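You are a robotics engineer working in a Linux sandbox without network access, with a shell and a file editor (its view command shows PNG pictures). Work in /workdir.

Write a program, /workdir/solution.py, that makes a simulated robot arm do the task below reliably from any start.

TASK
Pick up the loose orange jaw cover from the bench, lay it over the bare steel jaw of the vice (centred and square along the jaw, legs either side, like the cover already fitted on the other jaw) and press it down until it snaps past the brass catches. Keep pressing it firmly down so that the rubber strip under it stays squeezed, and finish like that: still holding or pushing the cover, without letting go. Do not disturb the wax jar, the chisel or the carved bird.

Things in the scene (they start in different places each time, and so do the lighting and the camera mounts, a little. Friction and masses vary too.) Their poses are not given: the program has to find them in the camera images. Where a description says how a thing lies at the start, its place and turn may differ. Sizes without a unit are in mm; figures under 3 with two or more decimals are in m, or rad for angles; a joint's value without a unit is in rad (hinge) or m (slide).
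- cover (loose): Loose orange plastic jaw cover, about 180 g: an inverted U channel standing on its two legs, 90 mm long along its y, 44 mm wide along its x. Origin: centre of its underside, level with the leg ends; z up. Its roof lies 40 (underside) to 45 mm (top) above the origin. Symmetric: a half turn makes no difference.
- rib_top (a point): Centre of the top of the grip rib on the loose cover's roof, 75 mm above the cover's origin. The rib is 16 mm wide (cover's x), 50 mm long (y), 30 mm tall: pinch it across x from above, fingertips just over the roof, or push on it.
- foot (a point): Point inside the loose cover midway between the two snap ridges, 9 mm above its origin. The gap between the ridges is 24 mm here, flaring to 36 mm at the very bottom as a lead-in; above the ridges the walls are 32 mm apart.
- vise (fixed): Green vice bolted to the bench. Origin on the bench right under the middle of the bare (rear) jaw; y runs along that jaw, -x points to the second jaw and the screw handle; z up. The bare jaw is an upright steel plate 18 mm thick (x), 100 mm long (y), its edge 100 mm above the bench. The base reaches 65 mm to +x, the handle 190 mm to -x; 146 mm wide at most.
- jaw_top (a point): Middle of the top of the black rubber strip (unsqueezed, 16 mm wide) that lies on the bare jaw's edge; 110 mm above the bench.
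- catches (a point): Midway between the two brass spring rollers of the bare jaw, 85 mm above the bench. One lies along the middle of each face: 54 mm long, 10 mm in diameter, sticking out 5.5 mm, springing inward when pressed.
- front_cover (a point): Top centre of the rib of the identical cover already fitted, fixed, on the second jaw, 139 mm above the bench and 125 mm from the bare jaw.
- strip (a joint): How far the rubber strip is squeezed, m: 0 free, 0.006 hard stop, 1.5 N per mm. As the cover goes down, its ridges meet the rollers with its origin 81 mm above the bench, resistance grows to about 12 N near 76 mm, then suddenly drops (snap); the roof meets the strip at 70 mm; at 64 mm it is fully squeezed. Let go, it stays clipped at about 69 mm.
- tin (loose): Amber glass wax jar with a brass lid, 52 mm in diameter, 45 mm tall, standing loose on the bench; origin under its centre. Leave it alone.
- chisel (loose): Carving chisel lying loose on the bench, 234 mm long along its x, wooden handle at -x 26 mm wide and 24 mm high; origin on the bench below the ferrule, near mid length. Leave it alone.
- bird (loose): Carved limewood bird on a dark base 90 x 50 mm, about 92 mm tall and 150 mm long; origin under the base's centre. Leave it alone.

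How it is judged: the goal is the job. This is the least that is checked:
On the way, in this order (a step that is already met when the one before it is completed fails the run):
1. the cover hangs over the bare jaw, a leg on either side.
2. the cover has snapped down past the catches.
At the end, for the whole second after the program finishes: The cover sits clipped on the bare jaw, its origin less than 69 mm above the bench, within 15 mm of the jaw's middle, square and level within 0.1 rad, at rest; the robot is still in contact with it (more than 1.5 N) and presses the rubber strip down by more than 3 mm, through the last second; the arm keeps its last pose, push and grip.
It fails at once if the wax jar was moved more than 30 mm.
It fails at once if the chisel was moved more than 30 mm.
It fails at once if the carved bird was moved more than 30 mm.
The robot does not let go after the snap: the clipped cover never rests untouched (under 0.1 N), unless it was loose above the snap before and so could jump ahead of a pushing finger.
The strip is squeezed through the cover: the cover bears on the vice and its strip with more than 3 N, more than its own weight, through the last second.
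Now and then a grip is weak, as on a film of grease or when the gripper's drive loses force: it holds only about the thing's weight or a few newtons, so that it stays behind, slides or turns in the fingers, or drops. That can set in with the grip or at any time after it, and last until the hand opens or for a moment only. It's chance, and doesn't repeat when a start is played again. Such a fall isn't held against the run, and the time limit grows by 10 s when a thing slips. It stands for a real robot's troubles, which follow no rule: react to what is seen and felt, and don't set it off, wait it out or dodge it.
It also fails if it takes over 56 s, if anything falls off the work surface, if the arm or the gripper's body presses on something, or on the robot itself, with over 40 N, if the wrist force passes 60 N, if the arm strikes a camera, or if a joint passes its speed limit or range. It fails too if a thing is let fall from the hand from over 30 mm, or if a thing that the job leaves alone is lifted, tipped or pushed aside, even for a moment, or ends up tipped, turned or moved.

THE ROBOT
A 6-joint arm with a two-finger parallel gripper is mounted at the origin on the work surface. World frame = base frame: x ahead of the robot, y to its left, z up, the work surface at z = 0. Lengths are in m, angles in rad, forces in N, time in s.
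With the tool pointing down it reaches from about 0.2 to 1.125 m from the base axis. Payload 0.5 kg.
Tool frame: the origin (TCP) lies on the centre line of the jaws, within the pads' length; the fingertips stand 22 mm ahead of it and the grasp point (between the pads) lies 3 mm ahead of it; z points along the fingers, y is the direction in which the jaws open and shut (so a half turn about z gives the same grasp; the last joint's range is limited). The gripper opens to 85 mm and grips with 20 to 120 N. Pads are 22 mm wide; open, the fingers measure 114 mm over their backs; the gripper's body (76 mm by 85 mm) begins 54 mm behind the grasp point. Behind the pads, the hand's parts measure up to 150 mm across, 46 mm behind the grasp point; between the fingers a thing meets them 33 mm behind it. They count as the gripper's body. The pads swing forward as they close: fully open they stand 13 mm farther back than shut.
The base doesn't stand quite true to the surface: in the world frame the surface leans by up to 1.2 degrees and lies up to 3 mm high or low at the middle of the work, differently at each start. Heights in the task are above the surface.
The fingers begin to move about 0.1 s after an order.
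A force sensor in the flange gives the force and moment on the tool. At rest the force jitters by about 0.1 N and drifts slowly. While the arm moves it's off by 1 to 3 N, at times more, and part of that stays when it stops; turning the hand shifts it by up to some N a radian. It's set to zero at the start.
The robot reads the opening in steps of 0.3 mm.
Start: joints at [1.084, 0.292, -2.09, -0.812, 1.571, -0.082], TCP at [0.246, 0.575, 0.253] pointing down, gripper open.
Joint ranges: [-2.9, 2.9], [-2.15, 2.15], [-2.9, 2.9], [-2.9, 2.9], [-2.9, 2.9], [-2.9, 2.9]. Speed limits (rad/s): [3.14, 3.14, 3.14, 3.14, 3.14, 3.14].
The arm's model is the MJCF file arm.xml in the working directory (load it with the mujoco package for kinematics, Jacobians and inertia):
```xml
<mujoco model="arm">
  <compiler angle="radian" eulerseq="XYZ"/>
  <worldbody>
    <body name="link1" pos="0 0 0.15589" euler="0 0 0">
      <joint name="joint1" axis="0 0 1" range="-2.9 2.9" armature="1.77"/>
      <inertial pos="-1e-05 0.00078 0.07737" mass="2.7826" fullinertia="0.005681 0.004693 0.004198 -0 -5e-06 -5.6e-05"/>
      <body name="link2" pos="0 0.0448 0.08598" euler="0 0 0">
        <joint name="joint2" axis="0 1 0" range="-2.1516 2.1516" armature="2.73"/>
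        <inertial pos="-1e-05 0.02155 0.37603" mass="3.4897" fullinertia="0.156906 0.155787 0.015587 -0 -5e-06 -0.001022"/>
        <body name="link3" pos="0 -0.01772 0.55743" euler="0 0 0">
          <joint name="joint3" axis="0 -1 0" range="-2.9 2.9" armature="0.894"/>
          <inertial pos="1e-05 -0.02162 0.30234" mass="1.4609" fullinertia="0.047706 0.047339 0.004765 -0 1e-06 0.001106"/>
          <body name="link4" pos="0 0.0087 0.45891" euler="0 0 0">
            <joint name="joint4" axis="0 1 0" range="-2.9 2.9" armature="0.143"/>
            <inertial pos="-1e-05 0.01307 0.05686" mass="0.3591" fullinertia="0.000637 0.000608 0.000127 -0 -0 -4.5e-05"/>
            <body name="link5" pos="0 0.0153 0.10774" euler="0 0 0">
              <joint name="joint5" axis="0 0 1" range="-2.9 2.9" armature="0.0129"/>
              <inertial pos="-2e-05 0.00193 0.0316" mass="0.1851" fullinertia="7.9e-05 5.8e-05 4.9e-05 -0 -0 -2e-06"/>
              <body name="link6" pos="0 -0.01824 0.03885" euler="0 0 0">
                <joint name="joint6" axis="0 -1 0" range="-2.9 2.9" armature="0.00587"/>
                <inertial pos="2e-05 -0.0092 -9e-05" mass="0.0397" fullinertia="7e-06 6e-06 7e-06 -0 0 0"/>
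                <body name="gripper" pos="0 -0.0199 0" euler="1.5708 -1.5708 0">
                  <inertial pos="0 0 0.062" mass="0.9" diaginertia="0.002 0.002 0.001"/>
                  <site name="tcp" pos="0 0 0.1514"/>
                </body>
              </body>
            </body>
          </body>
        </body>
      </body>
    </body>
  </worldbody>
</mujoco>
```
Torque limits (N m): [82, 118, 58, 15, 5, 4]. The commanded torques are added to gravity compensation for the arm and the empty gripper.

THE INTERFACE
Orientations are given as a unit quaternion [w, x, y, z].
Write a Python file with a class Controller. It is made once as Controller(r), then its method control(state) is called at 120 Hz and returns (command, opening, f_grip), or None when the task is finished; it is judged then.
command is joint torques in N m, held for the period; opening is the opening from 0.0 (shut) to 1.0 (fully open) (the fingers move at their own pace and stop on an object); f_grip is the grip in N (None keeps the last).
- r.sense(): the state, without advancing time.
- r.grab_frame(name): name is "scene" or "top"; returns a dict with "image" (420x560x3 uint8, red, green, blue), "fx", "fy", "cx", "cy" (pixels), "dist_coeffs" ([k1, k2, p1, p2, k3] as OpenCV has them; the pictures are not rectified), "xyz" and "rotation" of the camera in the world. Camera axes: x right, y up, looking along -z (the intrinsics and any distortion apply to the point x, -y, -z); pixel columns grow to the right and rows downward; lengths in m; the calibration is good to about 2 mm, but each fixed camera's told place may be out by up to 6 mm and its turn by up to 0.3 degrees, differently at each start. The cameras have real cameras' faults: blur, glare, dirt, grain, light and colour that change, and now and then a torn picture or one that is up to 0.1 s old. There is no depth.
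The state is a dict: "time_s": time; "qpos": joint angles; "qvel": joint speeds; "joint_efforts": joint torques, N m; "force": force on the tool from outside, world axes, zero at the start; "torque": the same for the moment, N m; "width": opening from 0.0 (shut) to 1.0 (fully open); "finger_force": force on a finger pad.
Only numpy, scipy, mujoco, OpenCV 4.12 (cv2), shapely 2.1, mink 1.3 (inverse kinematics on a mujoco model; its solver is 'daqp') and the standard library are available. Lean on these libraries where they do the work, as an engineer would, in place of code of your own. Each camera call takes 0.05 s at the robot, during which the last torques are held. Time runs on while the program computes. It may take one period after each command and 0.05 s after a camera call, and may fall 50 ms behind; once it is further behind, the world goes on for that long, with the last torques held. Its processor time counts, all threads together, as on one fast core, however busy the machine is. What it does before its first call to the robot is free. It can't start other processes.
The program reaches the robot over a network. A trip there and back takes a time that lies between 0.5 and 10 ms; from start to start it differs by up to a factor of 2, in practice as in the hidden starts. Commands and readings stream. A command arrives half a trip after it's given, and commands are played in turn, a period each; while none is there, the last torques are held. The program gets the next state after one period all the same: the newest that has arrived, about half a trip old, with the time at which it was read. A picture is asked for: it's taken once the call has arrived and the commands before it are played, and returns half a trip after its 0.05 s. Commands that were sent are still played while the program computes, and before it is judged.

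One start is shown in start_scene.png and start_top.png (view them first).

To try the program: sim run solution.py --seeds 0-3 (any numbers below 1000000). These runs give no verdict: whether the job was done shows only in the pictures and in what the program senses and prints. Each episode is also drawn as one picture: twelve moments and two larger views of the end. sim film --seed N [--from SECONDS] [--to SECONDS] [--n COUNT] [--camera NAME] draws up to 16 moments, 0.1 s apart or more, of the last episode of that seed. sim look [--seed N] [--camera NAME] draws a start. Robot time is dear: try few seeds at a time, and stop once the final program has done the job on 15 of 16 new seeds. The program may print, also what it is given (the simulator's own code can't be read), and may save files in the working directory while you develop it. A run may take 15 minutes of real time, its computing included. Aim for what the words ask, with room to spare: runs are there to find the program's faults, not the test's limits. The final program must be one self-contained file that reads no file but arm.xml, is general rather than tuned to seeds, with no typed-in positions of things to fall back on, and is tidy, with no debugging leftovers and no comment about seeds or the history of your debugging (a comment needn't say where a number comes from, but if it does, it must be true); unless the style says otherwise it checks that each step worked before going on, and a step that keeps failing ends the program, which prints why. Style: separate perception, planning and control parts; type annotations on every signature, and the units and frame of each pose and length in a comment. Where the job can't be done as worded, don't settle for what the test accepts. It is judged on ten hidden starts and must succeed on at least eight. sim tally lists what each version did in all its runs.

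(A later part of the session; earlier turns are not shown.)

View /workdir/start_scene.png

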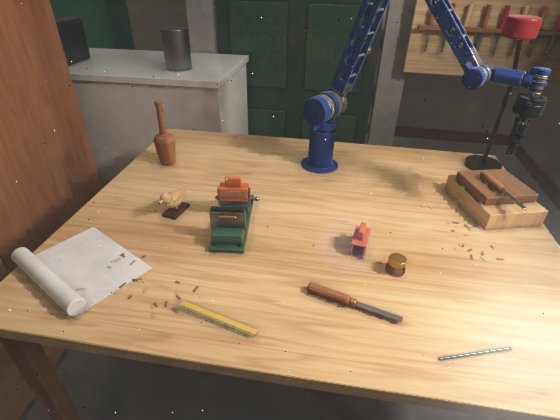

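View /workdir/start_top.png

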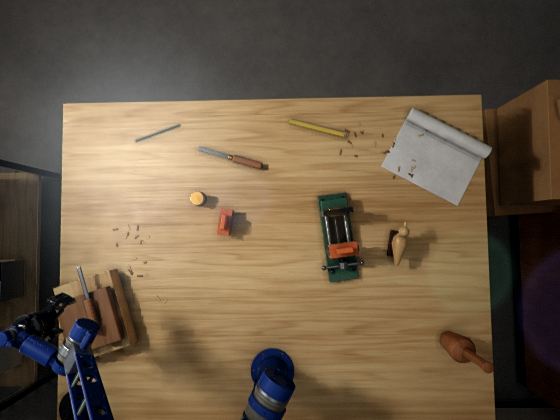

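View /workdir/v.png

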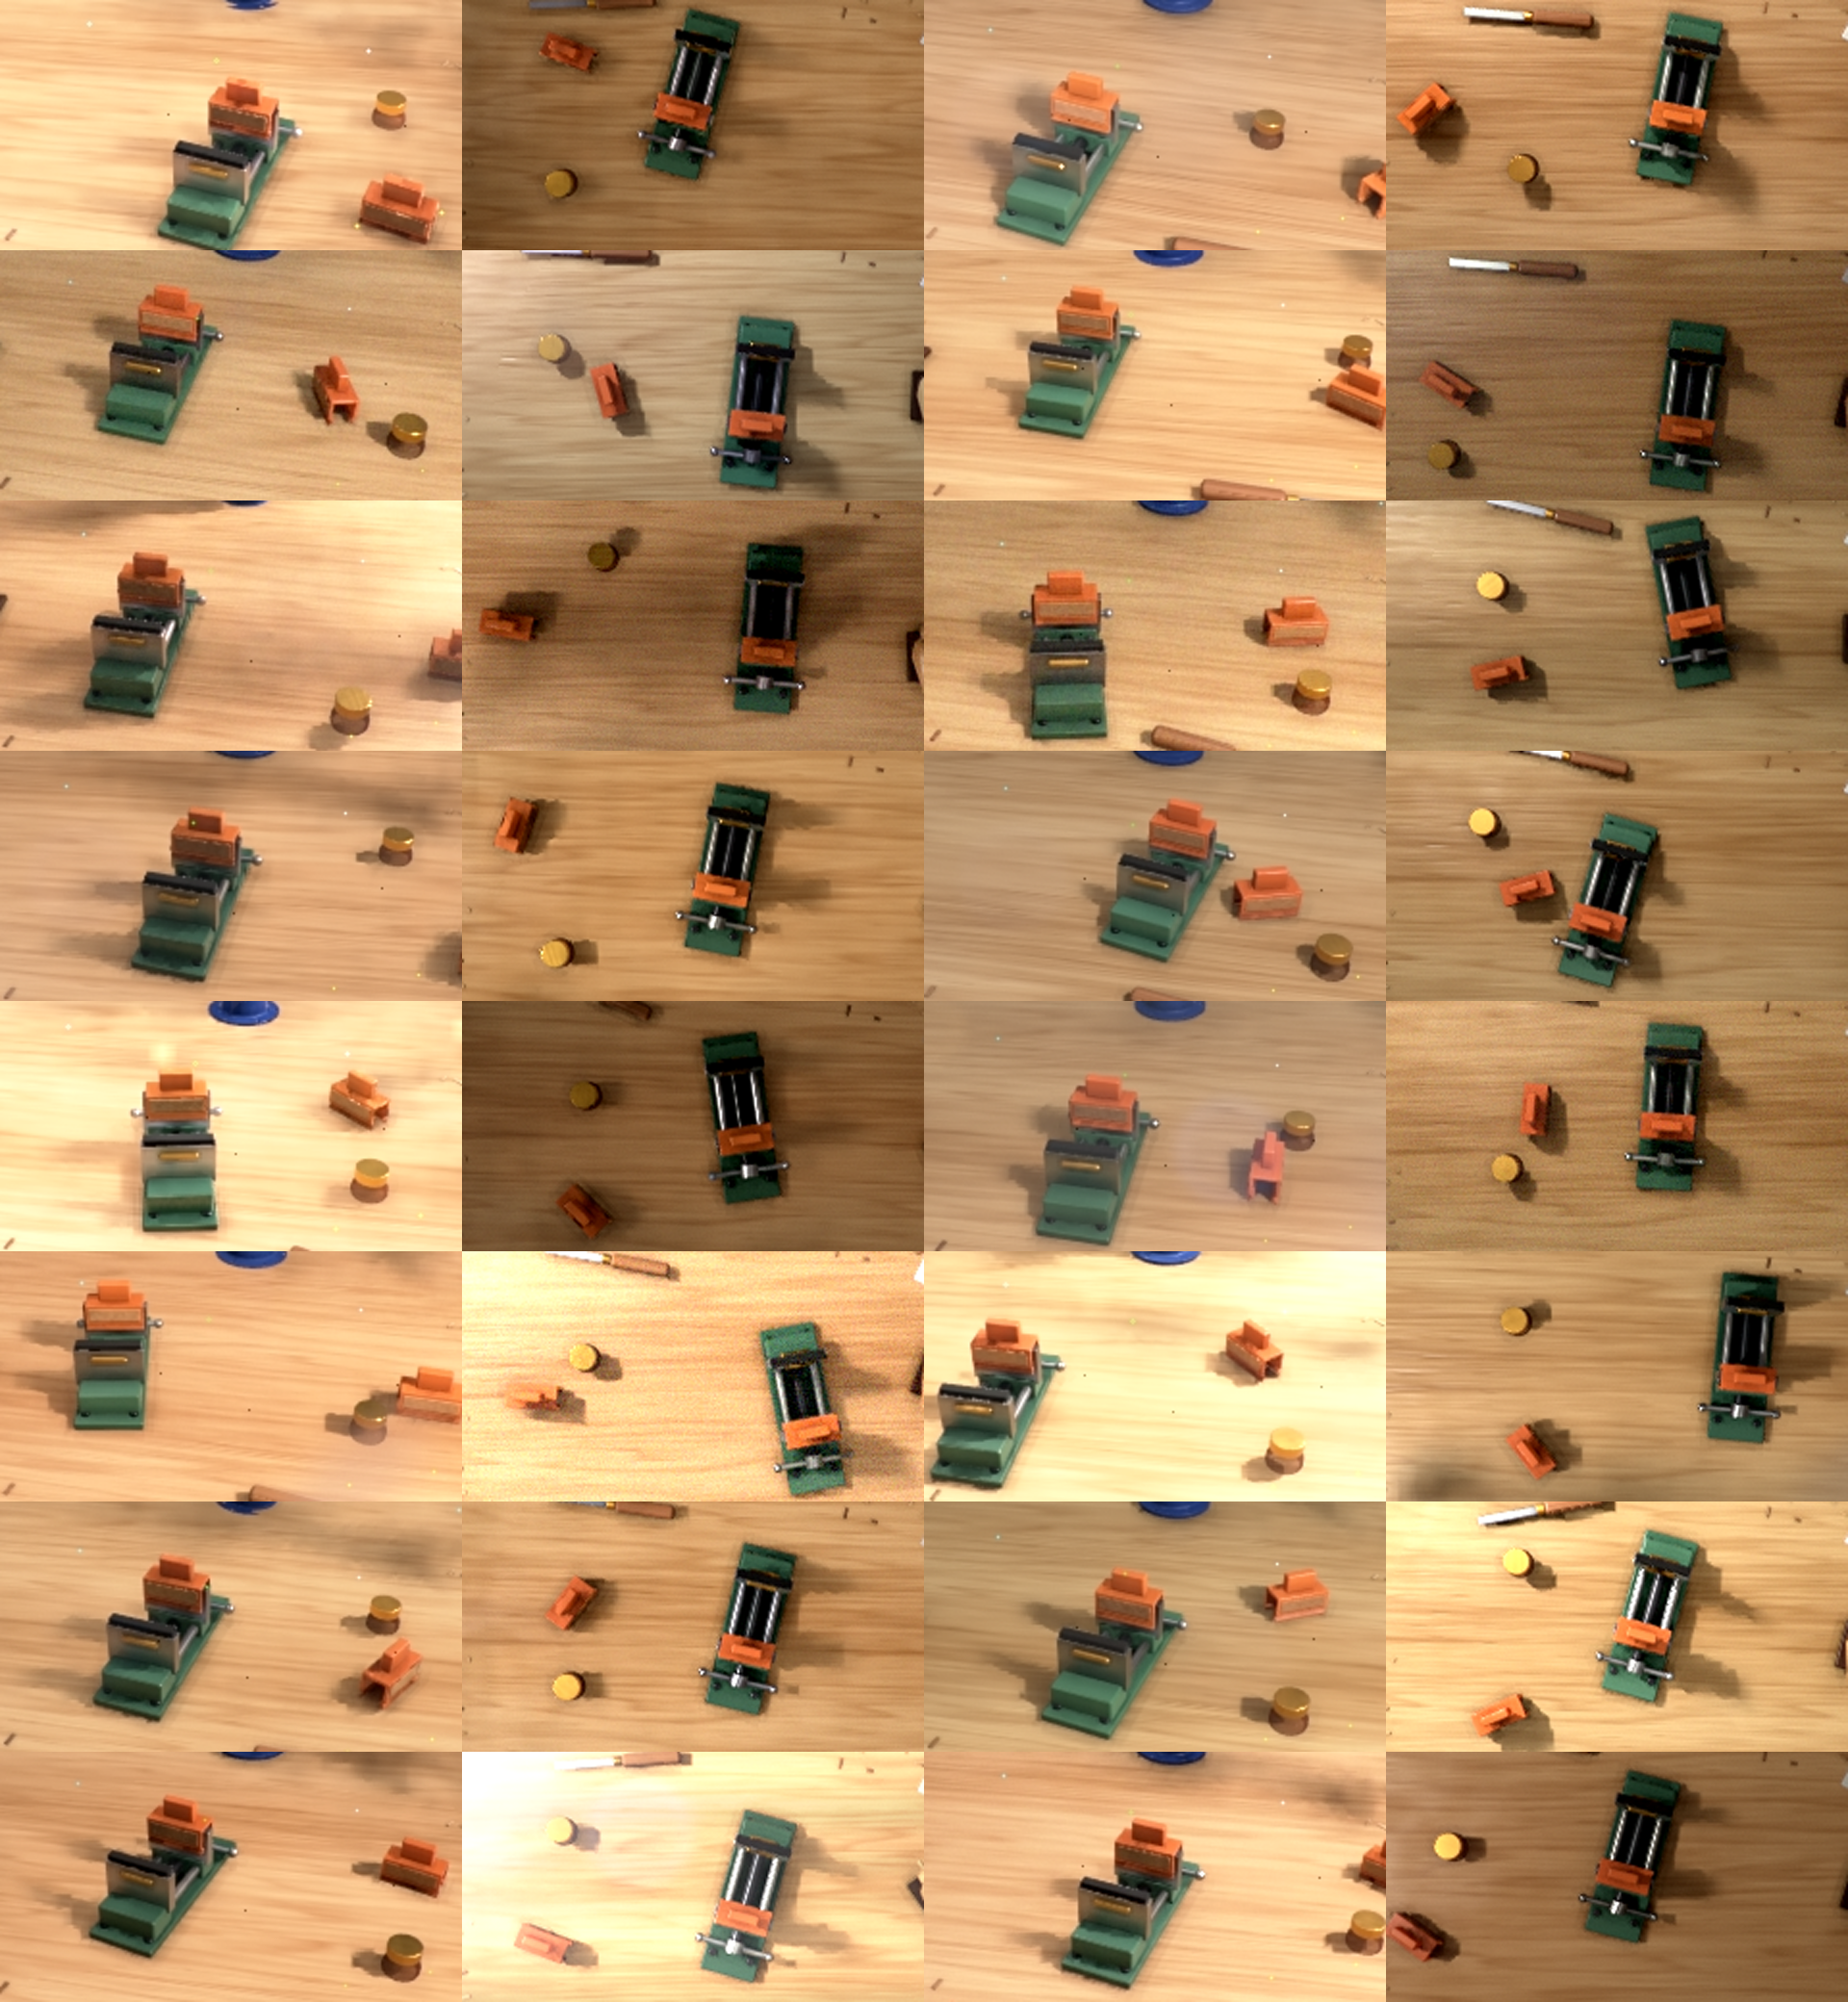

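```bash
cd /workdir; cat > per.py <<'E'
from __future__ import annotations
import graphlib, itertools
from dataclasses import dataclass, replace
from typing import Any, Generator, Iterator, Sequence
import cv2, numpy as np
from scipy.spatial.transform import Rotation
Array=np.ndarray
cv2.setNumThreads(1)

@dataclass(frozen=True)
class Pose:
    p: Array
    R: Array
    @staticmethod
    def upright(p, yaw): return Pose(np.array(p,float), Rotation.from_euler("z",yaw).as_matrix())
    def apply(self, pts): return np.asarray(pts)@self.R.T+self.p
    def __matmul__(self,o): return Pose(self.apply(o.p), self.R@o.R)
    def inverse(self): return Pose(-self.R.T@self.p,self.R.T)
    def moved(self, twist, pivot):
        R=Rotation.from_rotvec(twist[3:]).as_matrix()@self.R
        return Pose(self.apply(pivot)+twist[:3]-R@pivot,R)
    @property
    def yaw(self): return float(np.arctan2(-self.R[0,1],self.R[1,1]))

class View:
    def __init__(self, frames):
        f=frames[0]
        self.K=np.array([[f['fx'],0,f['cx']],[0,f['fy'],f['cy']],[0,0,1.]])
        self.dist=np.asarray(f['dist_coeffs'],float)
        self.pose=Pose(np.asarray(f['xyz'],float),Rotation.from_quat(np.roll(f['rotation'],-1)).as_matrix()@np.diag([1.,-1,-1]))
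        a,b,c=(x['image'] for x in frames[:3])
        im=cv2.max(cv2.min(a,b),cv2.min(cv2.max(a,b),c))
        self.image=im.astype(np.float32)
        ratio=np.log((self.image[...,0]+10)/(self.image[...,1]+10))
        ratio=cv2.GaussianBlur(ratio,(0,0),.8)
        small=np.clip(cv2.resize(ratio,None,fx=.25,fy=.25,interpolation=cv2.INTER_AREA)*128+100,0,255).astype(np.uint8)
        bg=(cv2.resize(cv2.medianBlur(small,21).astype(np.float32),ratio.shape[::-1])-100)/128
        self.redness=ratio-bg
    def project(self,pts):
        loc=(np.reshape(pts,(-1,3))-self.pose.p)@self.pose.R
        return cv2.projectPoints(loc,np.zeros(3),np.zeros(3),self.K,self.dist)[0][:,0]
    def on_level(self,px,z):
        xy=cv2.undistortPoints(np.reshape(px,(1,1,2)).astype(float),self.K,self.dist).ravel()
        ray=self.pose.R@np.append(xy,1)
        return self.pose.p+ray*(z-self.pose.p[2])/ray[2]

QUADS=np.array([[0,1,3,2],[4,5,7,6],[0,1,5,4],[2,3,7,6],[0,2,6,4],[1,3,7,5]])
class Model:
    def __init__(self,boxes,centre):
        self.boxes=np.array([b[:6] for b in boxes],float).reshape(-1,3,2)/1000
        self.tint=np.array([b[6] for b in boxes],float)
        self.corners=np.array([list(itertools.product(*b)) for b in self.boxes])
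        self.centre=np.array(centre)/1000
    def faces(self,eye):
        lo,hi=self.boxes[...,0],self.boxes[...,1]
        below=hi[:,None]<=lo[None]+1e-9      # [a,b,axis]
        hides=(below&(eye<lo[None])).any(2)|(below.transpose(1,0,2)&(eye>hi[None])).any(2)  # a may hide b
        hides&=~hides.T
        order=[];left=list(range(len(lo)))
        while left:
            order.append(left.pop(int(np.argmin(hides[np.ix_(left,left)].sum(1)))))
        out=[]
        for b in order:
            for k in range(3):
                if eye[k]<lo[b,k]: out.append(8*b+QUADS[2*k])
                elif eye[k]>hi[b,k]: out.append(8*b+QUADS[2*k+1])
        return np.array(out)

class Patch:
    SS=5
    def __init__(self,view,model,pose,margin):
        self.view,self.model=view,model
        px=view.project(pose.apply(model.corners.reshape(-1,3)))
        size=np.array(view.image.shape[1::-1])
        self.lo=np.clip(px.min(0).astype(int)-margin,0,size-2); self.hi=np.clip(px.max(0).astype(int)+margin+1,self.lo+2,size)
        self.w,self.h=self.hi-self.lo
        self.faces=model.faces(pose.inverse().apply(view.pose.p))
    def crop(self,im): return im[self.lo[1]:self.hi[1],self.lo[0]:self.hi[0]]
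    def labels(self,pose,ss):
        px=self.view.project(pose.apply(self.model.corners.reshape(-1,3)))
        pts=np.round(((px-self.lo+.5)*ss-.5)*16).astype(np.int32)
        im=np.zeros((self.h*ss,self.w*ss),np.uint8)
        for i,q in enumerate(pts[self.faces],1): cv2.fillConvexPoly(im,q,i,cv2.LINE_8,4)
        return im
    def coverage(self,pose,blur):
        ss=self.SS;n=len(self.faces)+1
        if not hasattr(self,'idx'): self.idx=np.kron(np.arange(self.h*self.w).reshape(self.h,self.w)*n,np.ones((ss,ss),int))
        c=np.bincount((self.idx+self.labels(pose,ss)).ravel(),minlength=self.h*self.w*n).astype(np.float32)/ss**2
        return cv2.GaussianBlur(c.reshape(self.h,self.w,n),(0,0),blur)

def scan(view,model,pose,reach):
    pa=Patch(view,model,pose,5)
    lab=pa.labels(pose,2)
    lut=np.r_[0,model.tint[pa.faces[:,0]//8]].astype(np.float32)
    t=cv2.GaussianBlur(cv2.resize(lut[lab],(pa.w,pa.h),interpolation=cv2.INTER_AREA),(0,0),1.)
    mid=(pa.lo+pa.hi-1)/2
    win=cv2.getRectSubPix(view.redness,(int(pa.w+2*reach),int(pa.h+2*reach)),tuple(mid))
    s=cv2.matchTemplate(win,t,cv2.TM_CCOEFF_NORMED)
    _,best,_,at=cv2.minMaxLoc(s)
    c=pose.apply(model.centre)
    c2=view.on_level(view.project(c)[0]+np.array(at)-reach,c[2])
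    return best,Pose(pose.p+c2-c,pose.R)

def fit(view,model,pose,axes,iters=10,blur=.8,dbg=None):
    pa=Patch(view,model,pose,7)
    img=pa.crop(view.image); n=len(pa.faces)
    w=np.ones(pa.h*pa.w,np.float32)
    for it in range(iters):
        cov=pa.coverage(pose,blur)
        out=(cov[...,0]>.97).astype(np.float32)[...,None]
        st=np.dstack([img*out,out])
        st=cv2.GaussianBlur(st,(0,0),2.5)+.01*cv2.GaussianBlur(st,(0,0),8)
        bg=st[...,:3]/(st[...,3:]+1e-9)
        near=cv2.dilate(1-out,np.ones((3,3)))>0
        k=near.ravel()
        B=bg[near];I=img[near]
        C=cov[near];A=C[:,1:];y=I-C[:,:1]*B;wk=w[k][:,None]
        mean=(y*wk).sum(0)/(A*wk).sum()
        col=mean+np.linalg.solve(A.T@(A*wk)+.05*np.eye(n),(A*wk).T@(y-A.sum(1,keepdims=True)*mean))
        col=np.clip(col,0,255).astype(np.float32)
        r=y-A@col
        S=(r*wk).T@r/wk.sum()+4*np.eye(3)
        W=np.linalg.inv(np.linalg.cholesky(S)).T
        r_=r@W; e=(r_**2).sum(1)
        w[k]=1/(1+e/6)
        J=[]
        for ax in axes:
            D=(pa.coverage(pose.moved(ax,model.centre),blur)-pa.coverage(pose.moved(-ax,model.centre),blur))[near]/2
            J.append(((D[:,1:]@col+D[:,:1]*B)@W).ravel())
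        J=np.array(J);ww=np.repeat(w[k],3)
        if not len(axes): continue
        H=(J*ww)@J.T+1e-3*np.eye(len(axes))
        dx=np.clip(1.5*np.linalg.solve(H,(J*ww)@r_.ravel()),-3,3)
        pose=pose.moved(dx@axes,model.centre)
        if abs(dx).max()<.05: break
    q=1-(e*w[k]).sum()/((((I-B)@W)**2).sum(1)*w[k]).sum()
    if dbg is not None:
        dbg['img']=img;dbg['syn']=cov[...,1:]@col+cov[...,:1]*bg;dbg['it']=it;dbg['cost']=np.log(np.linalg.det(S));dbg['near']=near;dbg['W']=W
        if len(axes): dbg['sd']=np.sqrt(np.diag(np.linalg.inv(H)))
    return pose,q

def cover_boxes(d):
    return [(-22,-16,-45,45,0,40,1),(16,22,-45,45,0,40,1),(-22,22,-45,45,40,45,1),(-8,8,-25,25,45,75,1),
     (22,22+d['pt'],-d['py'],d['py'],d['p0'],d['p1'],.3),(-22-d['pt'],-22,-d['py'],d['py'],d['p0'],d['p1'],.3)]
def vice_boxes(d):
    fc=[(b[0]-125,b[1]-125,b[2],b[3],b[4]+64,b[5]+64,b[6]) for b in cover_boxes(d)]
    bz=d['bz']
    return fc+[(d['bx'],65,-d['by'],d['by'],0,bz,-1),(-9,9,-50,50,bz,100,-.6),(-8,8,-d['sy'],d['sy'],100,110,-.6),
      (9,14,-27,27,81,89,0),(-14,-9,-27,27,81,89,0),(9,d['kx'],-d['ky'],d['ky'],bz,d['kz'],-1),(-134,-116,-50,50,bz,104,-.6),
      (-116,-9,-d['r0'],d['r0'],bz,d['cz'],-.6),(-116,-9,d['r0'],d['r1'],bz,d['rz'],-.6),(-116,-9,-d['r1'],-d['r0'],bz,d['rz'],-.6),
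      (d['hx']-4,d['hx']+4,-70,70,d['hz']-4,d['hz']+4,-.6),(d['mx'],-134,-d['my'],d['my'],bz,d['mz'],-1)]
D=dict(pt=.5,py=40,p0=14,p1=36,bz=12,bx=-215,by=50,sy=49,kx=48,ky=45,kz=42,r0=25,r1=38,cz=20,rz=32,hx=-178,hz=40,mx=-160,my=42,mz=35)
PLANAR=np.array([[.001,0,0,0,0,0],[0,.001,0,0,0,0],[0,0,0,0,0,.02]])

def candidates(views,z,count):
    step=.006
    gx,gy=np.meshgrid(np.arange(.15,.95,step),np.arange(-.6,.6,step),indexing='ij')
    pts=np.stack([gx,gy,np.full_like(gx,z)],-1)
    tot=0
    for v in views:
        px=v.project(pts[::1,::1]).reshape(*gx.shape,2).astype(np.float32)
        tot=tot+cv2.remap(cv2.GaussianBlur(np.clip(v.redness,0,.6),(0,0),3),px,None,cv2.INTER_LINEAR)
    pk=(tot==cv2.dilate(tot,np.ones((13,13))))&(tot>0)
    return pts[pk][np.argsort(-tot[pk])[:count]]
def search(views,model,anchor,spots,yaws):
    res=[]
    for s in spots:
        best=None
        for y in yaws:
            p=Pose.upright([0,0,0],y);p=Pose(s-p.apply(anchor),p.R)
            m=[scan(v,model,p,7) for v in views]
            sc=np.mean([a for a,_ in m])
            if best is None or sc>best[0]: best=(sc,m)
        res.append(best)
    return sorted(res,key=lambda x:-x[0])
E
cat > t1.py <<'E'
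from per import *
import pickle,glob,time
np.set_printoptions(precision=3,suppress=True,linewidth=200)
cover=Model(cover_boxes(D),[0,0,38]);vice=Model(vice_boxes(D),[-60,0,70])
rows=[];out={}
for fn in sorted(glob.glob('data/s*')):
    d=pickle.load(open(fn,'rb'));t=time.time()
    V=[View(d[c]) for c in ('scene','top')]
    rv=search(V,vice,np.array([-.125,0,.11]),candidates(V,.11,3),np.radians(np.arange(0,360,10)))
    vp=rv[0][1][1][1]
    sp=[s for s in candidates(V,.04,7) if np.linalg.norm((s-vp.apply([-.125,0,0]))[:2])>.06]
    rc=search(V,cover,np.array([0,0,.04]),sp,np.radians(np.arange(0,180,10)))
    t1=time.time()-t
    print(fn,np.array([x[0] for x in rv]),np.array([x[0] for x in rc]),'%.2f'%t1)
    row=[];out[fn]=[]
    for m,r in((vice,rv),(cover,rc)):
        for v,(sc,p) in zip(V,r[0][1]):
            g={};t=time.time();p2,q=fit(v,m,p,PLANAR,15,dbg=g);out[fn].append(p2)
            print('    %.2f'%sc,p2.p[:2],'%.1f q %.2f it %d t %.2f'%(np.degrees(p2.yaw),q,g['it'],time.time()-t),g['sd'])
            for k in('img','syn'):
                c=np.zeros((115,100 if m is vice else 55,3),np.uint8);a=np.clip(g[k],0,255)[:115,:c.shape[1]];c[:a.shape[0],:a.shape[1]]=a;row.append(c)
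    rows.append(np.hstack(row))
pickle.dump(out,open('data/poses.pk','wb'))
cv2.imwrite('v.png',cv2.resize(np.vstack(rows[:5]),None,fx=3,fy=3,interpolation=cv2.INTER_NEAREST)[...,::-1])
E
OMP_NUM_THREADS=1 python t1.py
```

View /workdir/v.png

```text
data/s000.pkl [0.817 0.507 0.213] [0.832 0.573 0.564 0.465 0.46  0.342] 2.81
    0.86 [ 0.663 -0.097] -16.6 q 0.96 it 8 t 0.47 [0.059 0.043 0.032]
    0.78 [ 0.68  -0.095] -16.6 q 0.95 it 3 t 0.12 [0.043 0.055 0.037]
    0.74 [0.568 0.42 ] 17.2 q 0.96 it 11 t 0.12 [0.085 0.076 0.129]
    0.92 [0.594 0.417] 16.0 q 0.97 it 8 t 0.07 [0.074 0.116 0.138]
data/s001.pkl [0.774 0.39  0.356] [0.944 0.724 0.628 0.597 0.505 0.454] 2.59
    0.90 [0.545 0.074] 15.1 q 0.98 it 6 t 0.24 [0.06  0.038 0.026]
    0.64 [0.537 0.085] 15.4 q 0.98 it 8 t 0.28 [0.035 0.036 0.024]
    0.94 [0.68  0.211] 94.3 q 0.97 it 7 t 0.07 [0.126 0.041 0.067]
    0.95 [0.666 0.22 ] 94.3 q 0.98 it 4 t 0.03 [0.102 0.065 0.131]
data/s002.pkl [0.81  0.501 0.421] [0.895 0.616 0.575 0.557 0.404 0.351] 2.49
    0.84 [ 0.697 -0.079] -13.9 q 0.96 it 10 t 0.49 [0.052 0.042 0.03 ]
    0.79 [ 0.699 -0.084] -14.0 q 0.97 it 3 t 0.09 [0.039 0.047 0.032]
    0.90 [0.514 0.174] 43.5 q 0.96 it 12 t 0.12 [0.116 0.08  0.142]
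    0.89 [0.52  0.171] 42.2 q 0.90 it 14 t 0.12 [0.143 0.156 0.22 ]
data/s003.pkl [0.859 0.301 0.288] [0.897 0.606 0.593 0.572 0.521 0.336] 2.58
    0.87 [ 0.647 -0.082] 3.0 q 0.97 it 5 t 0.22 [0.053 0.044 0.029]
    0.85 [ 0.643 -0.087] 2.8 q 0.98 it 2 t 0.07 [0.035 0.038 0.026]
    0.84 [0.647 0.204] 77.2 q 0.96 it 12 t 0.11 [0.131 0.069 0.105]
    0.96 [0.642 0.2  ] 76.7 q 0.97 it 2 t 0.02 [0.104 0.082 0.164]
data/s004.pkl [0.84  0.375 0.22 ] [0.949 0.617 0.593 0.545 0.507 0.394] 2.90
    0.85 [0.67  0.006] -14.3 q 0.97 it 9 t 0.44 [0.052 0.04  0.028]
    0.83 [0.675 0.006] -14.9 q 0.97 it 3 t 0.12 [0.038 0.04  0.028]
    0.93 [0.66  0.252] 160.9 q 0.97 it 10 t 0.12 [0.069 0.063 0.125]
    0.96 [0.662 0.25 ] 159.5 q 0.97 it 9 t 0.08 [0.089 0.109 0.141]
data/s005.pkl [0.866 0.467 0.329] [0.915 0.584 0.578 0.438 0.343 0.269] 2.55
    0.91 [ 0.573 -0.102] -7.0 q 0.97 it 5 t 0.22 [0.059 0.041 0.03 ]
    0.83 [ 0.572 -0.098] -7.6 q 0.96 it 2 t 0.08 [0.043 0.047 0.033]
    0.88 [0.508 0.17 ] 104.4 q 0.94 it 9 t 0.09 [0.187 0.078 0.133]
    0.95 [0.511 0.172] 105.2 q 0.96 it 5 t 0.05 [0.114 0.079 0.16 ]
data/s006.pkl [0.846 0.562 0.489] [0.877 0.599 0.571 0.563 0.413 0.265] 2.51
    0.88 [ 0.619 -0.115] -3.9 q 0.97 it 13 t 0.48 [0.061 0.039 0.028]
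    0.81 [ 0.616 -0.117] -4.2 q 0.96 it 3 t 0.10 [0.048 0.051 0.034]
    0.89 [0.532 0.352] 169.5 q 0.96 it 4 t 0.05 [0.101 0.083 0.163]
    0.87 [0.531 0.35 ] 170.8 q 0.91 it 12 t 0.09 [0.117 0.151 0.199]
data/s007.pkl [0.886 0.535 0.359] [0.89  0.631 0.595 0.51  0.486 0.351] 2.60
    0.91 [ 0.626 -0.043] -9.5 q 0.97 it 7 t 0.33 [0.055 0.039 0.027]
    0.86 [ 0.63  -0.047] -9.3 q 0.97 it 2 t 0.09 [0.035 0.044 0.028]
    0.90 [0.602 0.353] 72.9 q 0.96 it 7 t 0.07 [0.126 0.068 0.084]
    0.88 [0.613 0.345] 73.5 q 0.96 it 11 t 0.10 [0.113 0.085 0.181]
data/s008.pkl [0.838 0.541 0.386] [0.89  0.637 0.606 0.57  0.48  0.395] 2.79
    0.83 [ 0.643 -0.043] 9.6 q 0.96 it 12 t 0.36 [0.06  0.05  0.034]
    0.85 [ 0.635 -0.045] 9.7 q 0.98 it 3 t 0.11 [0.039 0.041 0.028]
    0.88 [0.393 0.214] 131.6 q 0.95 it 14 t 0.15 [0.146 0.098 0.183]
    0.90 [0.38  0.211] 136.5 q 0.94 it 14 t 0.14 [0.115 0.118 0.206]
data/s009.pkl [0.882 0.551 0.242] [0.828 0.623 0.599 0.581 0.568 0.257] 3.15
    0.92 [ 0.549 -0.157] 9.6 q 0.98 it 6 t 0.26 [0.06  0.043 0.029]
    0.84 [ 0.559 -0.157] 9.3 q 0.95 it 3 t 0.16 [0.049 0.049 0.033]
    0.85 [0.502 0.305] 173.2 q 0.97 it 5 t 0.08 [0.107 0.081 0.158]
    0.81 [0.51  0.305] 178.7 q 0.69 it 14 t 0.15 [0.165 0.209 0.283]
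data/s010.pkl [0.891 0.357 0.355] [0.878 0.61  0.598 0.501 0.383 0.376] 3.44
    0.92 [ 0.62  -0.092] -11.9 q 0.97 it 9 t 0.52 [0.056 0.041 0.029]
    0.87 [ 0.617 -0.098] -12.2 q 0.98 it 3 t 0.13 [0.035 0.039 0.026]
    0.83 [0.572 0.248] 56.3 q 0.96 it 14 t 0.19 [0.11  0.079 0.107]
    0.93 [0.571 0.243] 54.5 q 0.96 it 7 t 0.09 [0.099 0.089 0.148]
data/s011.pkl [0.847 0.437 0.391] [0.904 0.573 0.572 0.531 0.477 0.419] 3.42
    0.89 [ 0.589 -0.102] -16.4 q 0.98 it 6 t 0.39 [0.052 0.04  0.029]
    0.80 [ 0.583 -0.1  ] -16.1 q 0.98 it 4 t 0.17 [0.033 0.041 0.028]
    0.91 [0.429 0.288] 158.4 q 0.97 it 14 t 0.19 [0.116 0.087 0.183]
    0.90 [0.418 0.289] 159.3 q 0.93 it 10 t 0.12 [0.097 0.134 0.185]
data/s012.pkl [0.89  0.523 0.215] [0.857 0.524 0.52  0.485 0.437 0.304] 3.18
    0.93 [ 0.67  -0.106] -11.6 q 0.97 it 7 t 0.50 [0.044 0.036 0.026]
    0.85 [ 0.666 -0.105] -11.3 q 0.97 it 3 t 0.12 [0.037 0.041 0.028]
    0.86 [0.575 0.352] 44.8 q 0.94 it 14 t 0.15 [0.115 0.093 0.121]
    0.86 [0.561 0.358] 43.3 q 0.94 it 14 t 0.14 [0.103 0.102 0.158]
data/s013.pkl [0.883 0.532 0.42 ] [0.874 0.632 0.58  0.516 0.491 0.459] 2.60
    0.91 [ 0.556 -0.114] -8.0 q 0.98 it 11 t 0.46 [0.057 0.043 0.03 ]
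    0.86 [ 0.562 -0.114] -8.2 q 0.96 it 3 t 0.12 [0.048 0.05  0.034]
    0.80 [0.512 0.323] 145.6 q 0.96 it 14 t 0.15 [0.101 0.08  0.171]
    0.94 [0.52  0.326] 146.1 q 0.93 it 14 t 0.12 [0.107 0.132 0.182]
data/s014.pkl [0.868 0.43  0.356] [0.901 0.609 0.585 0.527 0.439 0.431] 2.62
    0.90 [ 0.663 -0.087] 11.9 q 0.96 it 7 t 0.23 [0.05  0.043 0.029]
    0.84 [ 0.663 -0.083] 12.4 q 0.97 it 3 t 0.12 [0.039 0.043 0.03 ]
    0.88 [0.458 0.226] 8.7 q 0.94 it 12 t 0.12 [0.138 0.075 0.166]
    0.92 [0.447 0.228] 14.1 q 0.96 it 4 t 0.04 [0.088 0.124 0.163]
data/s015.pkl [0.863 0.386 0.283] [0.93  0.596 0.493 0.449 0.415 0.285] 2.85
    0.90 [0.579 0.018] -15.5 q 0.97 it 7 t 0.33 [0.054 0.039 0.028]
    0.82 [0.574 0.019] -15.5 q 0.97 it 6 t 0.22 [0.039 0.044 0.03 ]
    0.93 [0.515 0.182] 16.5 q 0.97 it 14 t 0.15 [0.099 0.071 0.171]
    0.93 [0.51  0.184] 15.7 q 0.97 it 7 t 0.09 [0.075 0.101 0.143]
data/s016.pkl [0.872 0.305 0.28 ] [0.931 0.635 0.509 0.484 0.385 0.232] 2.82
    0.92 [ 0.661 -0.067] -5.4 q 0.97 it 4 t 0.24 [0.055 0.04  0.028]
    0.82 [ 0.654 -0.078] -5.6 q 0.96 it 3 t 0.11 [0.043 0.053 0.035]
    0.91 [0.581 0.179] 83.3 q 0.93 it 11 t 0.12 [0.222 0.087 0.126]
    0.95 [0.568 0.169] 83.5 q 0.94 it 3 t 0.03 [0.135 0.093 0.195]
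data/s017.pkl [0.801 0.463 0.397] [0.904 0.667 0.553 0.54  0.504 0.364] 2.73
    0.77 [ 0.67  -0.209] -4.4 q 0.96 it 11 t 0.47 [0.056 0.044 0.031]
    0.83 [ 0.656 -0.204] -4.5 q 0.97 it 3 t 0.11 [0.035 0.041 0.027]
    0.88 [0.414 0.163] 128.4 q 0.95 it 14 t 0.13 [0.171 0.103 0.205]
    0.93 [0.399 0.173] 129.2 q 0.97 it 8 t 0.08 [0.087 0.085 0.137]
data/s018.pkl [0.856 0.349 0.26 ] [0.909 0.6   0.587 0.581 0.528 0.347] 2.80
    0.91 [ 0.64  -0.052] -14.9 q 0.97 it 6 t 0.30 [0.047 0.036 0.027]
    0.81 [ 0.638 -0.054] -14.3 q 0.97 it 4 t 0.14 [0.034 0.039 0.025]
    0.92 [0.383 0.23 ] 24.3 q 0.97 it 14 t 0.14 [0.123 0.077 0.168]
    0.90 [0.372 0.228] 25.7 q 0.92 it 14 t 0.16 [0.127 0.152 0.203]
data/s019.pkl [0.835 0.372 0.164] [0.869 0.622 0.616 0.59  0.524 0.511] 2.93
    0.85 [ 0.642 -0.028] -15.0 q 0.97 it 7 t 0.32 [0.052 0.042 0.028]
    0.82 [ 0.652 -0.024] -14.8 q 0.97 it 3 t 0.11 [0.037 0.044 0.029]
    0.85 [0.415 0.383] 146.5 q 0.97 it 10 t 0.10 [0.115 0.079 0.176]
    0.89 [0.426 0.383] 145.6 q 0.91 it 14 t 0.12 [0.122 0.157 0.205]
```

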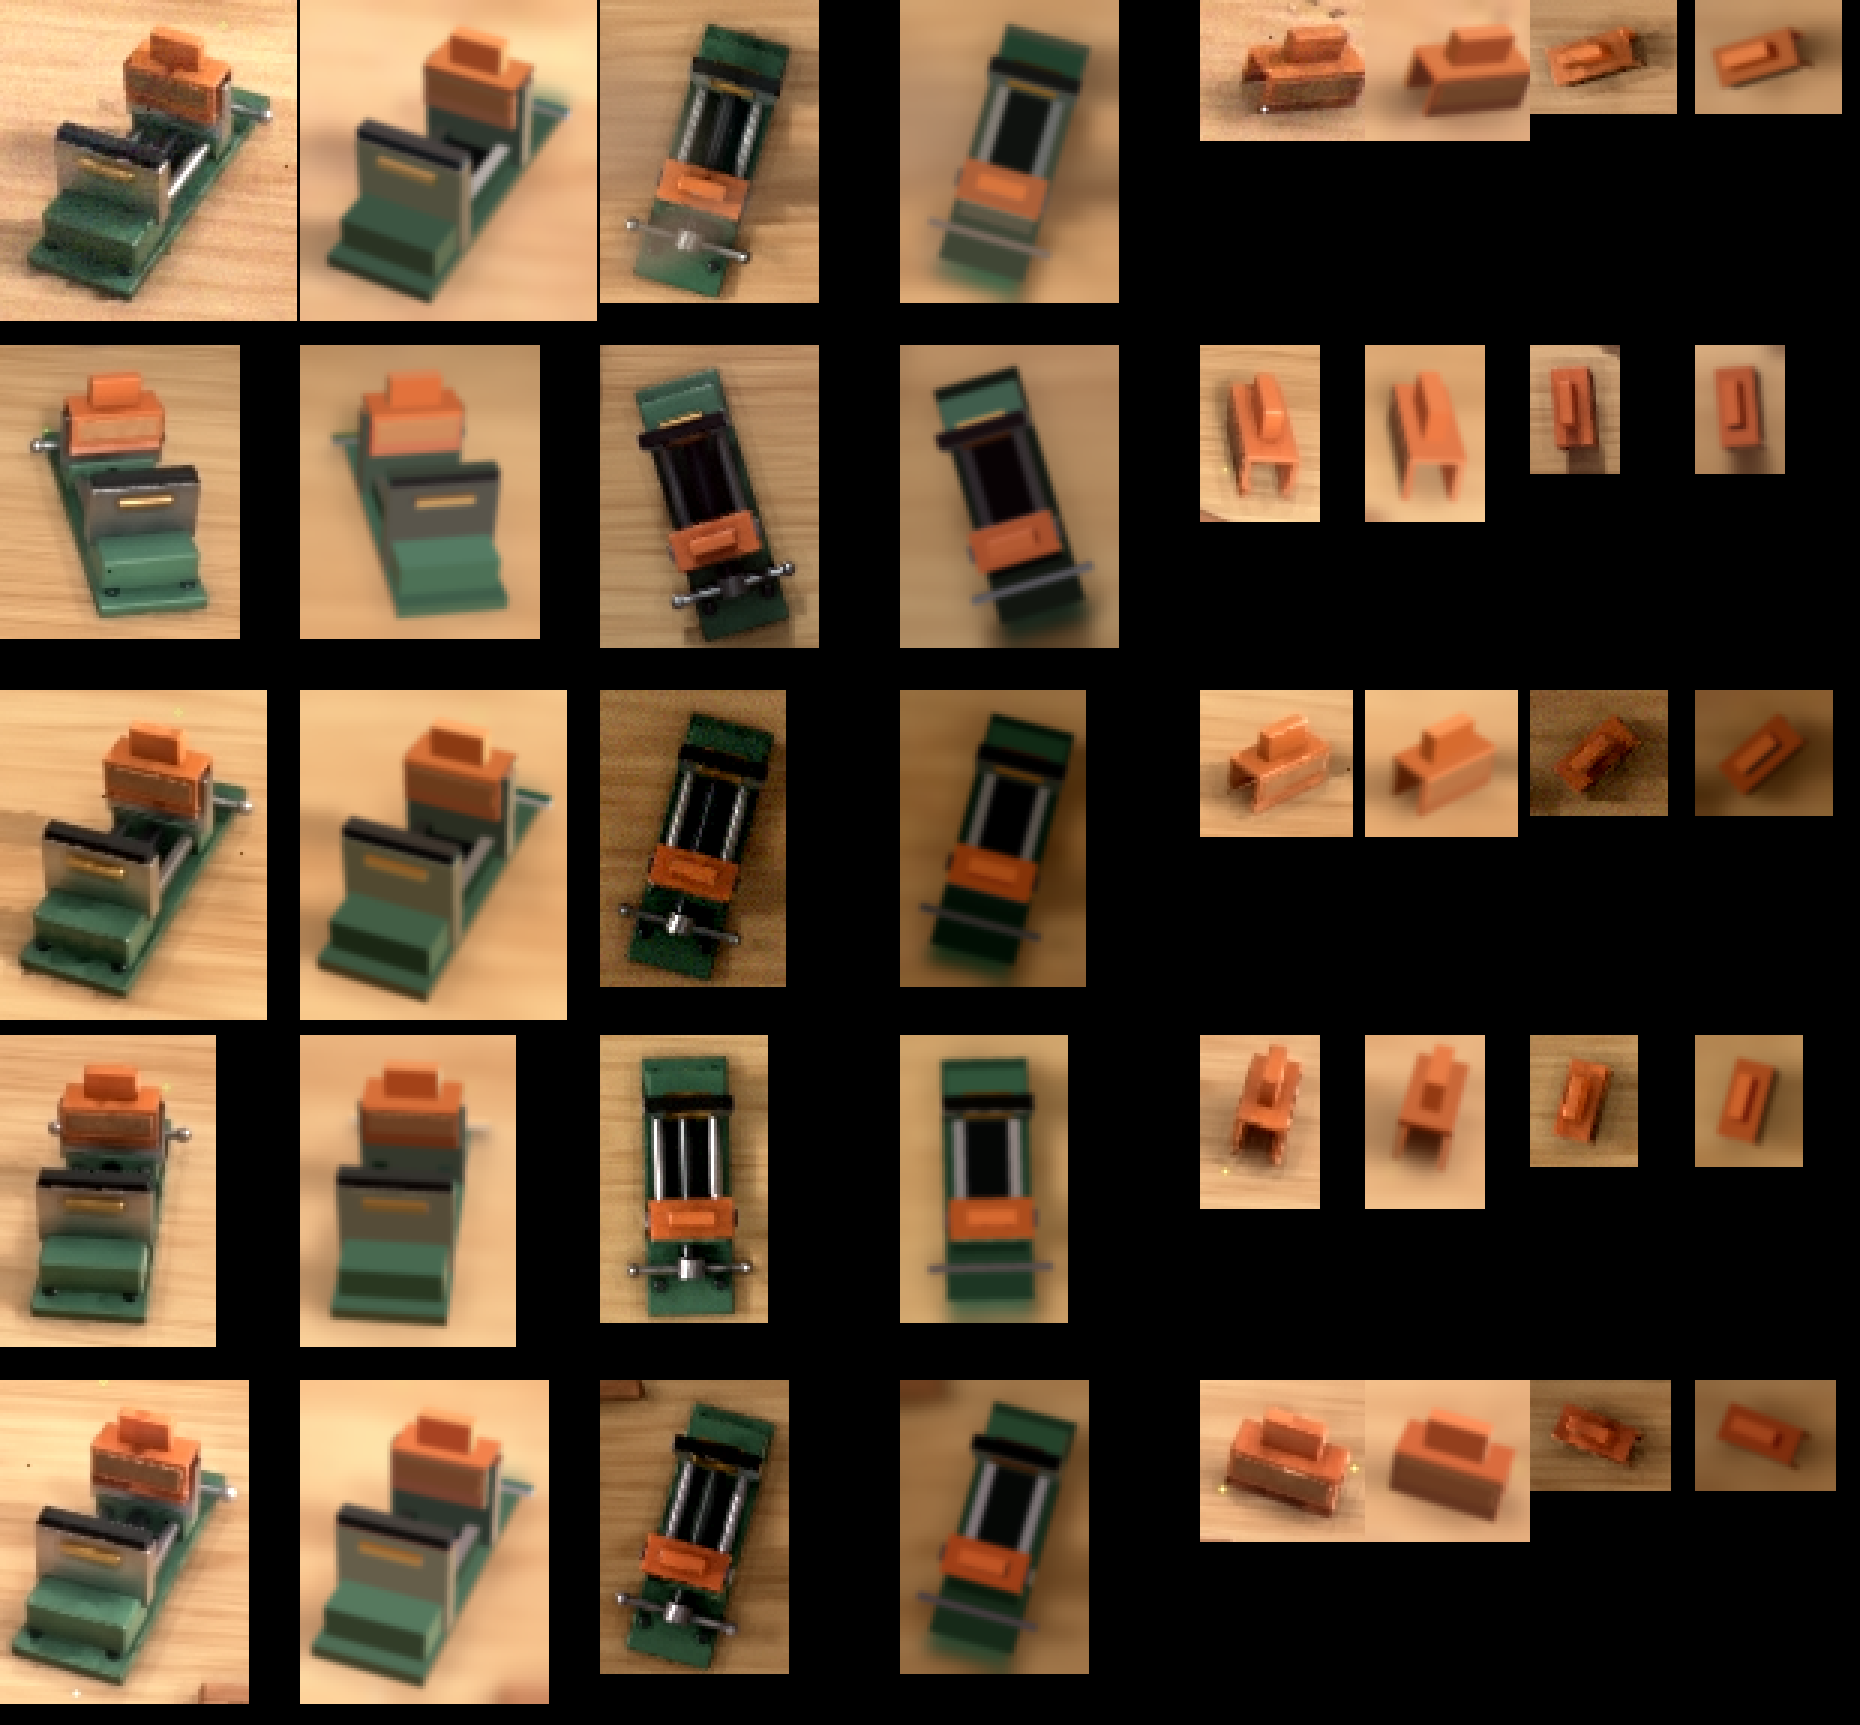

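```bash
cd /workdir; sed -i 's/self.image=im.astype(np.float32)/self.image=cv2.GaussianBlur(im.astype(np.float32),(0,0),.5)/; s/blur=.8/blur=.6/' per.py
cat > t2.py <<'E'
from per import *
import pickle,glob,time
from multiprocessing import Pool
P=pickle.load(open('data/poses.pk','rb'));fns=sorted(P)[:12]
VV={fn:[View(pickle.load(open(fn,'rb'))[c]) for c in('scene','top')] for fn in fns}
D.update(bx=-228,blur=.6)
def models(d): return Model(vice_boxes(d),[-60,0,70]),Model(cover_boxes(d),[0,0,38])
def one(a):
    fn,d,ps,refit,which=a;M=models(d);c=0;o=[]
    for i in which:
        g={};p,q=fit(VV[fn][i%2],M[i//2],ps[i],PLANAR if refit else [],20 if refit else 2,d['blur'],g);o.append(p)
        c+=np.log(np.mean(np.minimum(((g['img']-g['syn'])**2).sum(2),3000)[3:-3,3:-3]))
    return c,o
with Pool(4) as pool:
    for rnd,step in enumerate((4,2,2,1)):
        for fn,(c,o) in zip(fns,pool.map(one,[(fn,D,P[fn],1,range(4)) for fn in fns])):P[fn]=o
        for k in D:
            if k=='pt': continue
            which=range(4) if k[0]=='p' or k=='blur' else range(2)
            cost=lambda d:sum(c for c,_ in pool.map(one,[(fn,d,P[fn],0,which) for fn in fns]))
            c0=cost(D);s=step*(.03 if k=='blur' else 1)
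            for sg in(1,-1):
                while True:
                    d=dict(D);d[k]+=sg*s;c=cost(d)
                    if c<c0-.005:c0=c;D.update(d)
                    else:break
        print(D,c0,flush=True)
E
OMP_NUM_THREADS=1 python t2.py
```

```text
{'pt': 0.5, 'py': 40, 'p0': 22, 'p1': 44, 'bz': 12, 'bx': -204, 'by': 50, 'sy': 45, 'kx': 48, 'ky': 45, 'kz': 46, 'r0': 29, 'r1': 38, 'cz': 12, 'rz': 32, 'hx': -182, 'hz': 56, 'mx': -172, 'my': 46, 'mz': 35, 'blur': 0.84} 281.4158
{'pt': 0.5, 'py': 40, 'p0': 22, 'p1': 46, 'bz': 12, 'bx': -188, 'by': 50, 'sy': 47, 'kx': 50, 'ky': 43, 'kz': 46, 'r0': 29, 'r1': 38, 'cz': 12, 'rz': 32, 'hx': -180, 'hz': 60, 'mx': -172, 'my': 46, 'mz': 35, 'blur': 0.84} 280.5381
{'pt': 0.5, 'py': 42, 'p0': 22, 'p1': 46, 'bz': 12, 'bx': -184, 'by': 50, 'sy': 47, 'kx': 50, 'ky': 43, 'kz': 46, 'r0': 29, 'r1': 38, 'cz': 12, 'rz': 34, 'hx': -180, 'hz': 62, 'mx': -172, 'my': 46, 'mz': 35, 'blur': 0.84} 280.74246
{'pt': 0.5, 'py': 42, 'p0': 23, 'p1': 46, 'bz': 13, 'bx': -184, 'by': 50, 'sy': 47, 'kx': 50, 'ky': 44, 'kz': 46, 'r0': 30, 'r1': 38, 'cz': 12, 'rz': 34, 'hx': -180, 'hz': 61, 'mx': -172, 'my': 46, 'mz': 35, 'blur': 0.84} 280.7272
```

```bash
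cd /workdir; cat > t3.py <<'E'
from per import *
import pickle
P=pickle.load(open('data/poses.pk','rb'));fns=sorted(P)
VV={fn:[View(pickle.load(open(fn,'rb'))[c]) for c in('scene','top')] for fn in fns}
def ortho(cam,f,ar,br,sel=lambda p:True):
    a,b=np.meshgrid(np.arange(*ar,1/3),np.arange(*br,1/3)[::-1]);pts=np.stack(f(a,b),-1)/1000;ims=[]
    for fn in fns:
        v=VV[fn][cam];p=P[fn][cam]
        if not sel(p.inverse().apply(v.pose.p)):continue
        px=v.project(p.apply(pts.reshape(-1,3))).reshape(*a.shape,2).astype(np.float32)
        im=cv2.remap(v.image,px,None,cv2.INTER_CUBIC);ims.append(im/im.mean()*120)
    im=np.clip(np.mean(ims,0),0,255).astype(np.uint8).copy()
    for x in range(ar[0],ar[1],20): cv2.line(im,((x-ar[0])*3,0),((x-ar[0])*3,im.shape[0]),(255,255,0),1) if 0 else cv2.putText(im,'|%d'%x,((x-ar[0])*3-2,12),0,.35,(0,0,255))
    for y in range(br[0],br[1],20): cv2.putText(im,'_%d'%y,(0,(br[1]-y)*3),0,.35,(0,0,255))
    return im
A=ortho(1,lambda a,b:(a,b,a*0+12),(-260,100),(-80,80))
B=ortho(0,lambda a,b:(a,a*0+50,b),(-260,100),(-20,160),lambda e:e[1]>.25)
C=np.hstack([ortho(0,lambda a,b:(a*0+x,a,b),(-60,60),(-20,160)) for x in(-103,9,50)])
cv2.imwrite('v.png',np.vstack([A,B,C])[...,::-1])
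E
python t3.py
```

View /workdir/v.png

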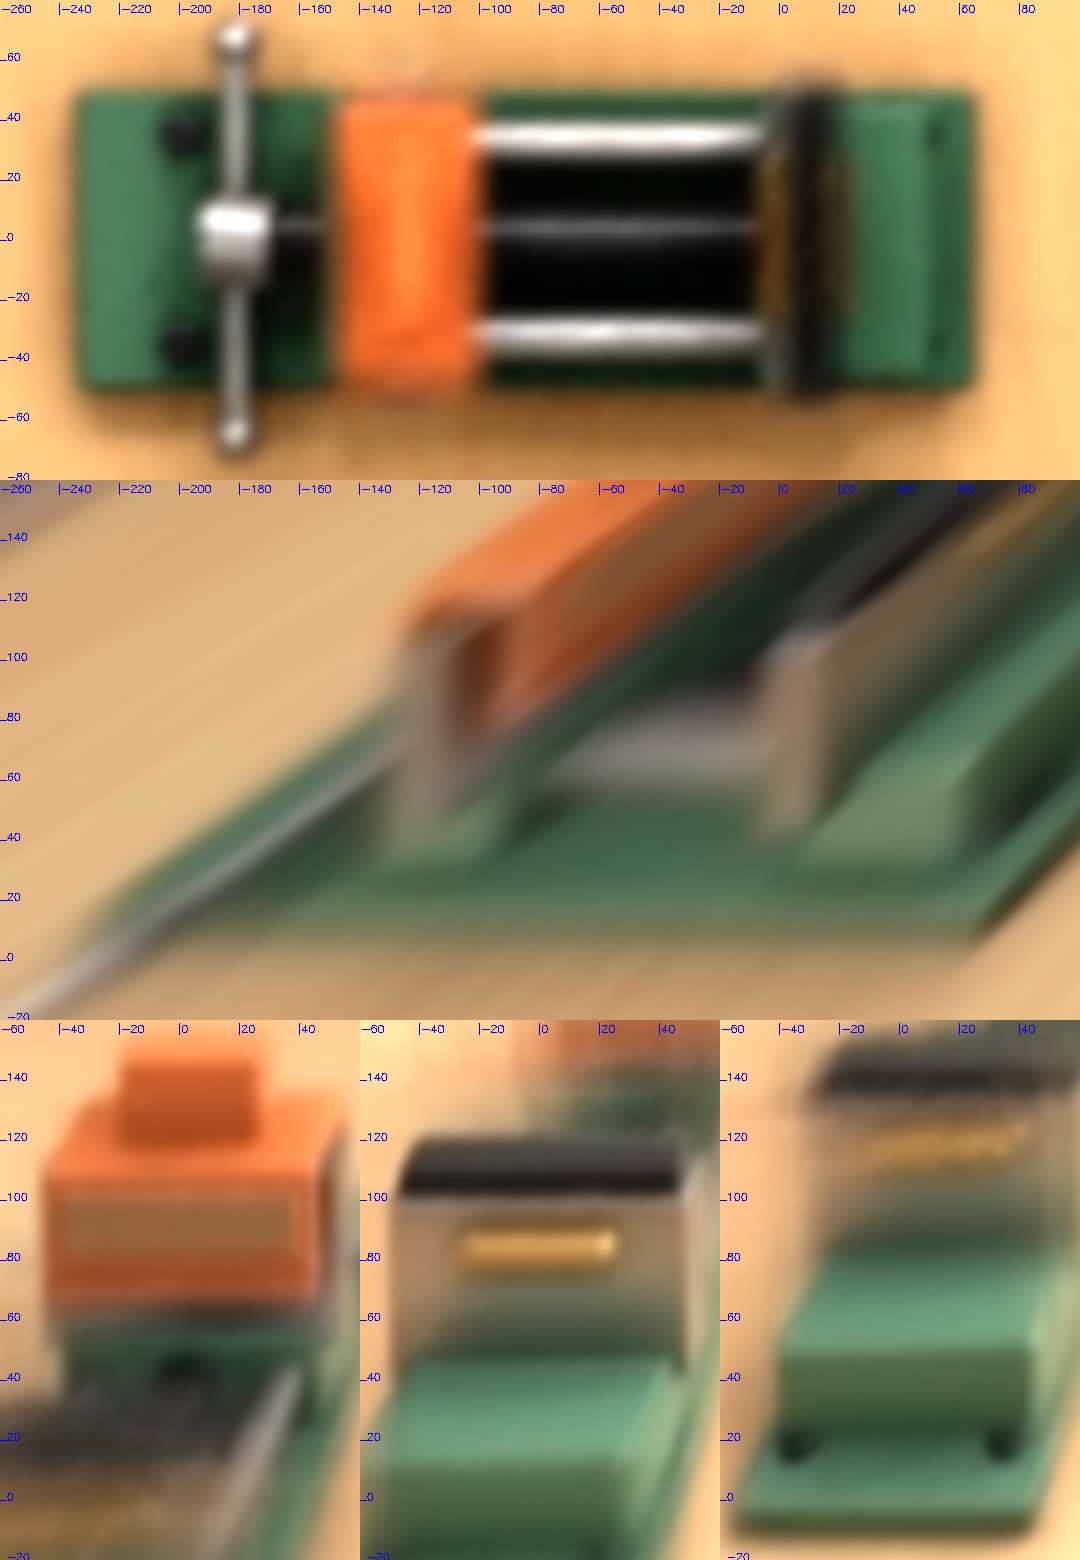

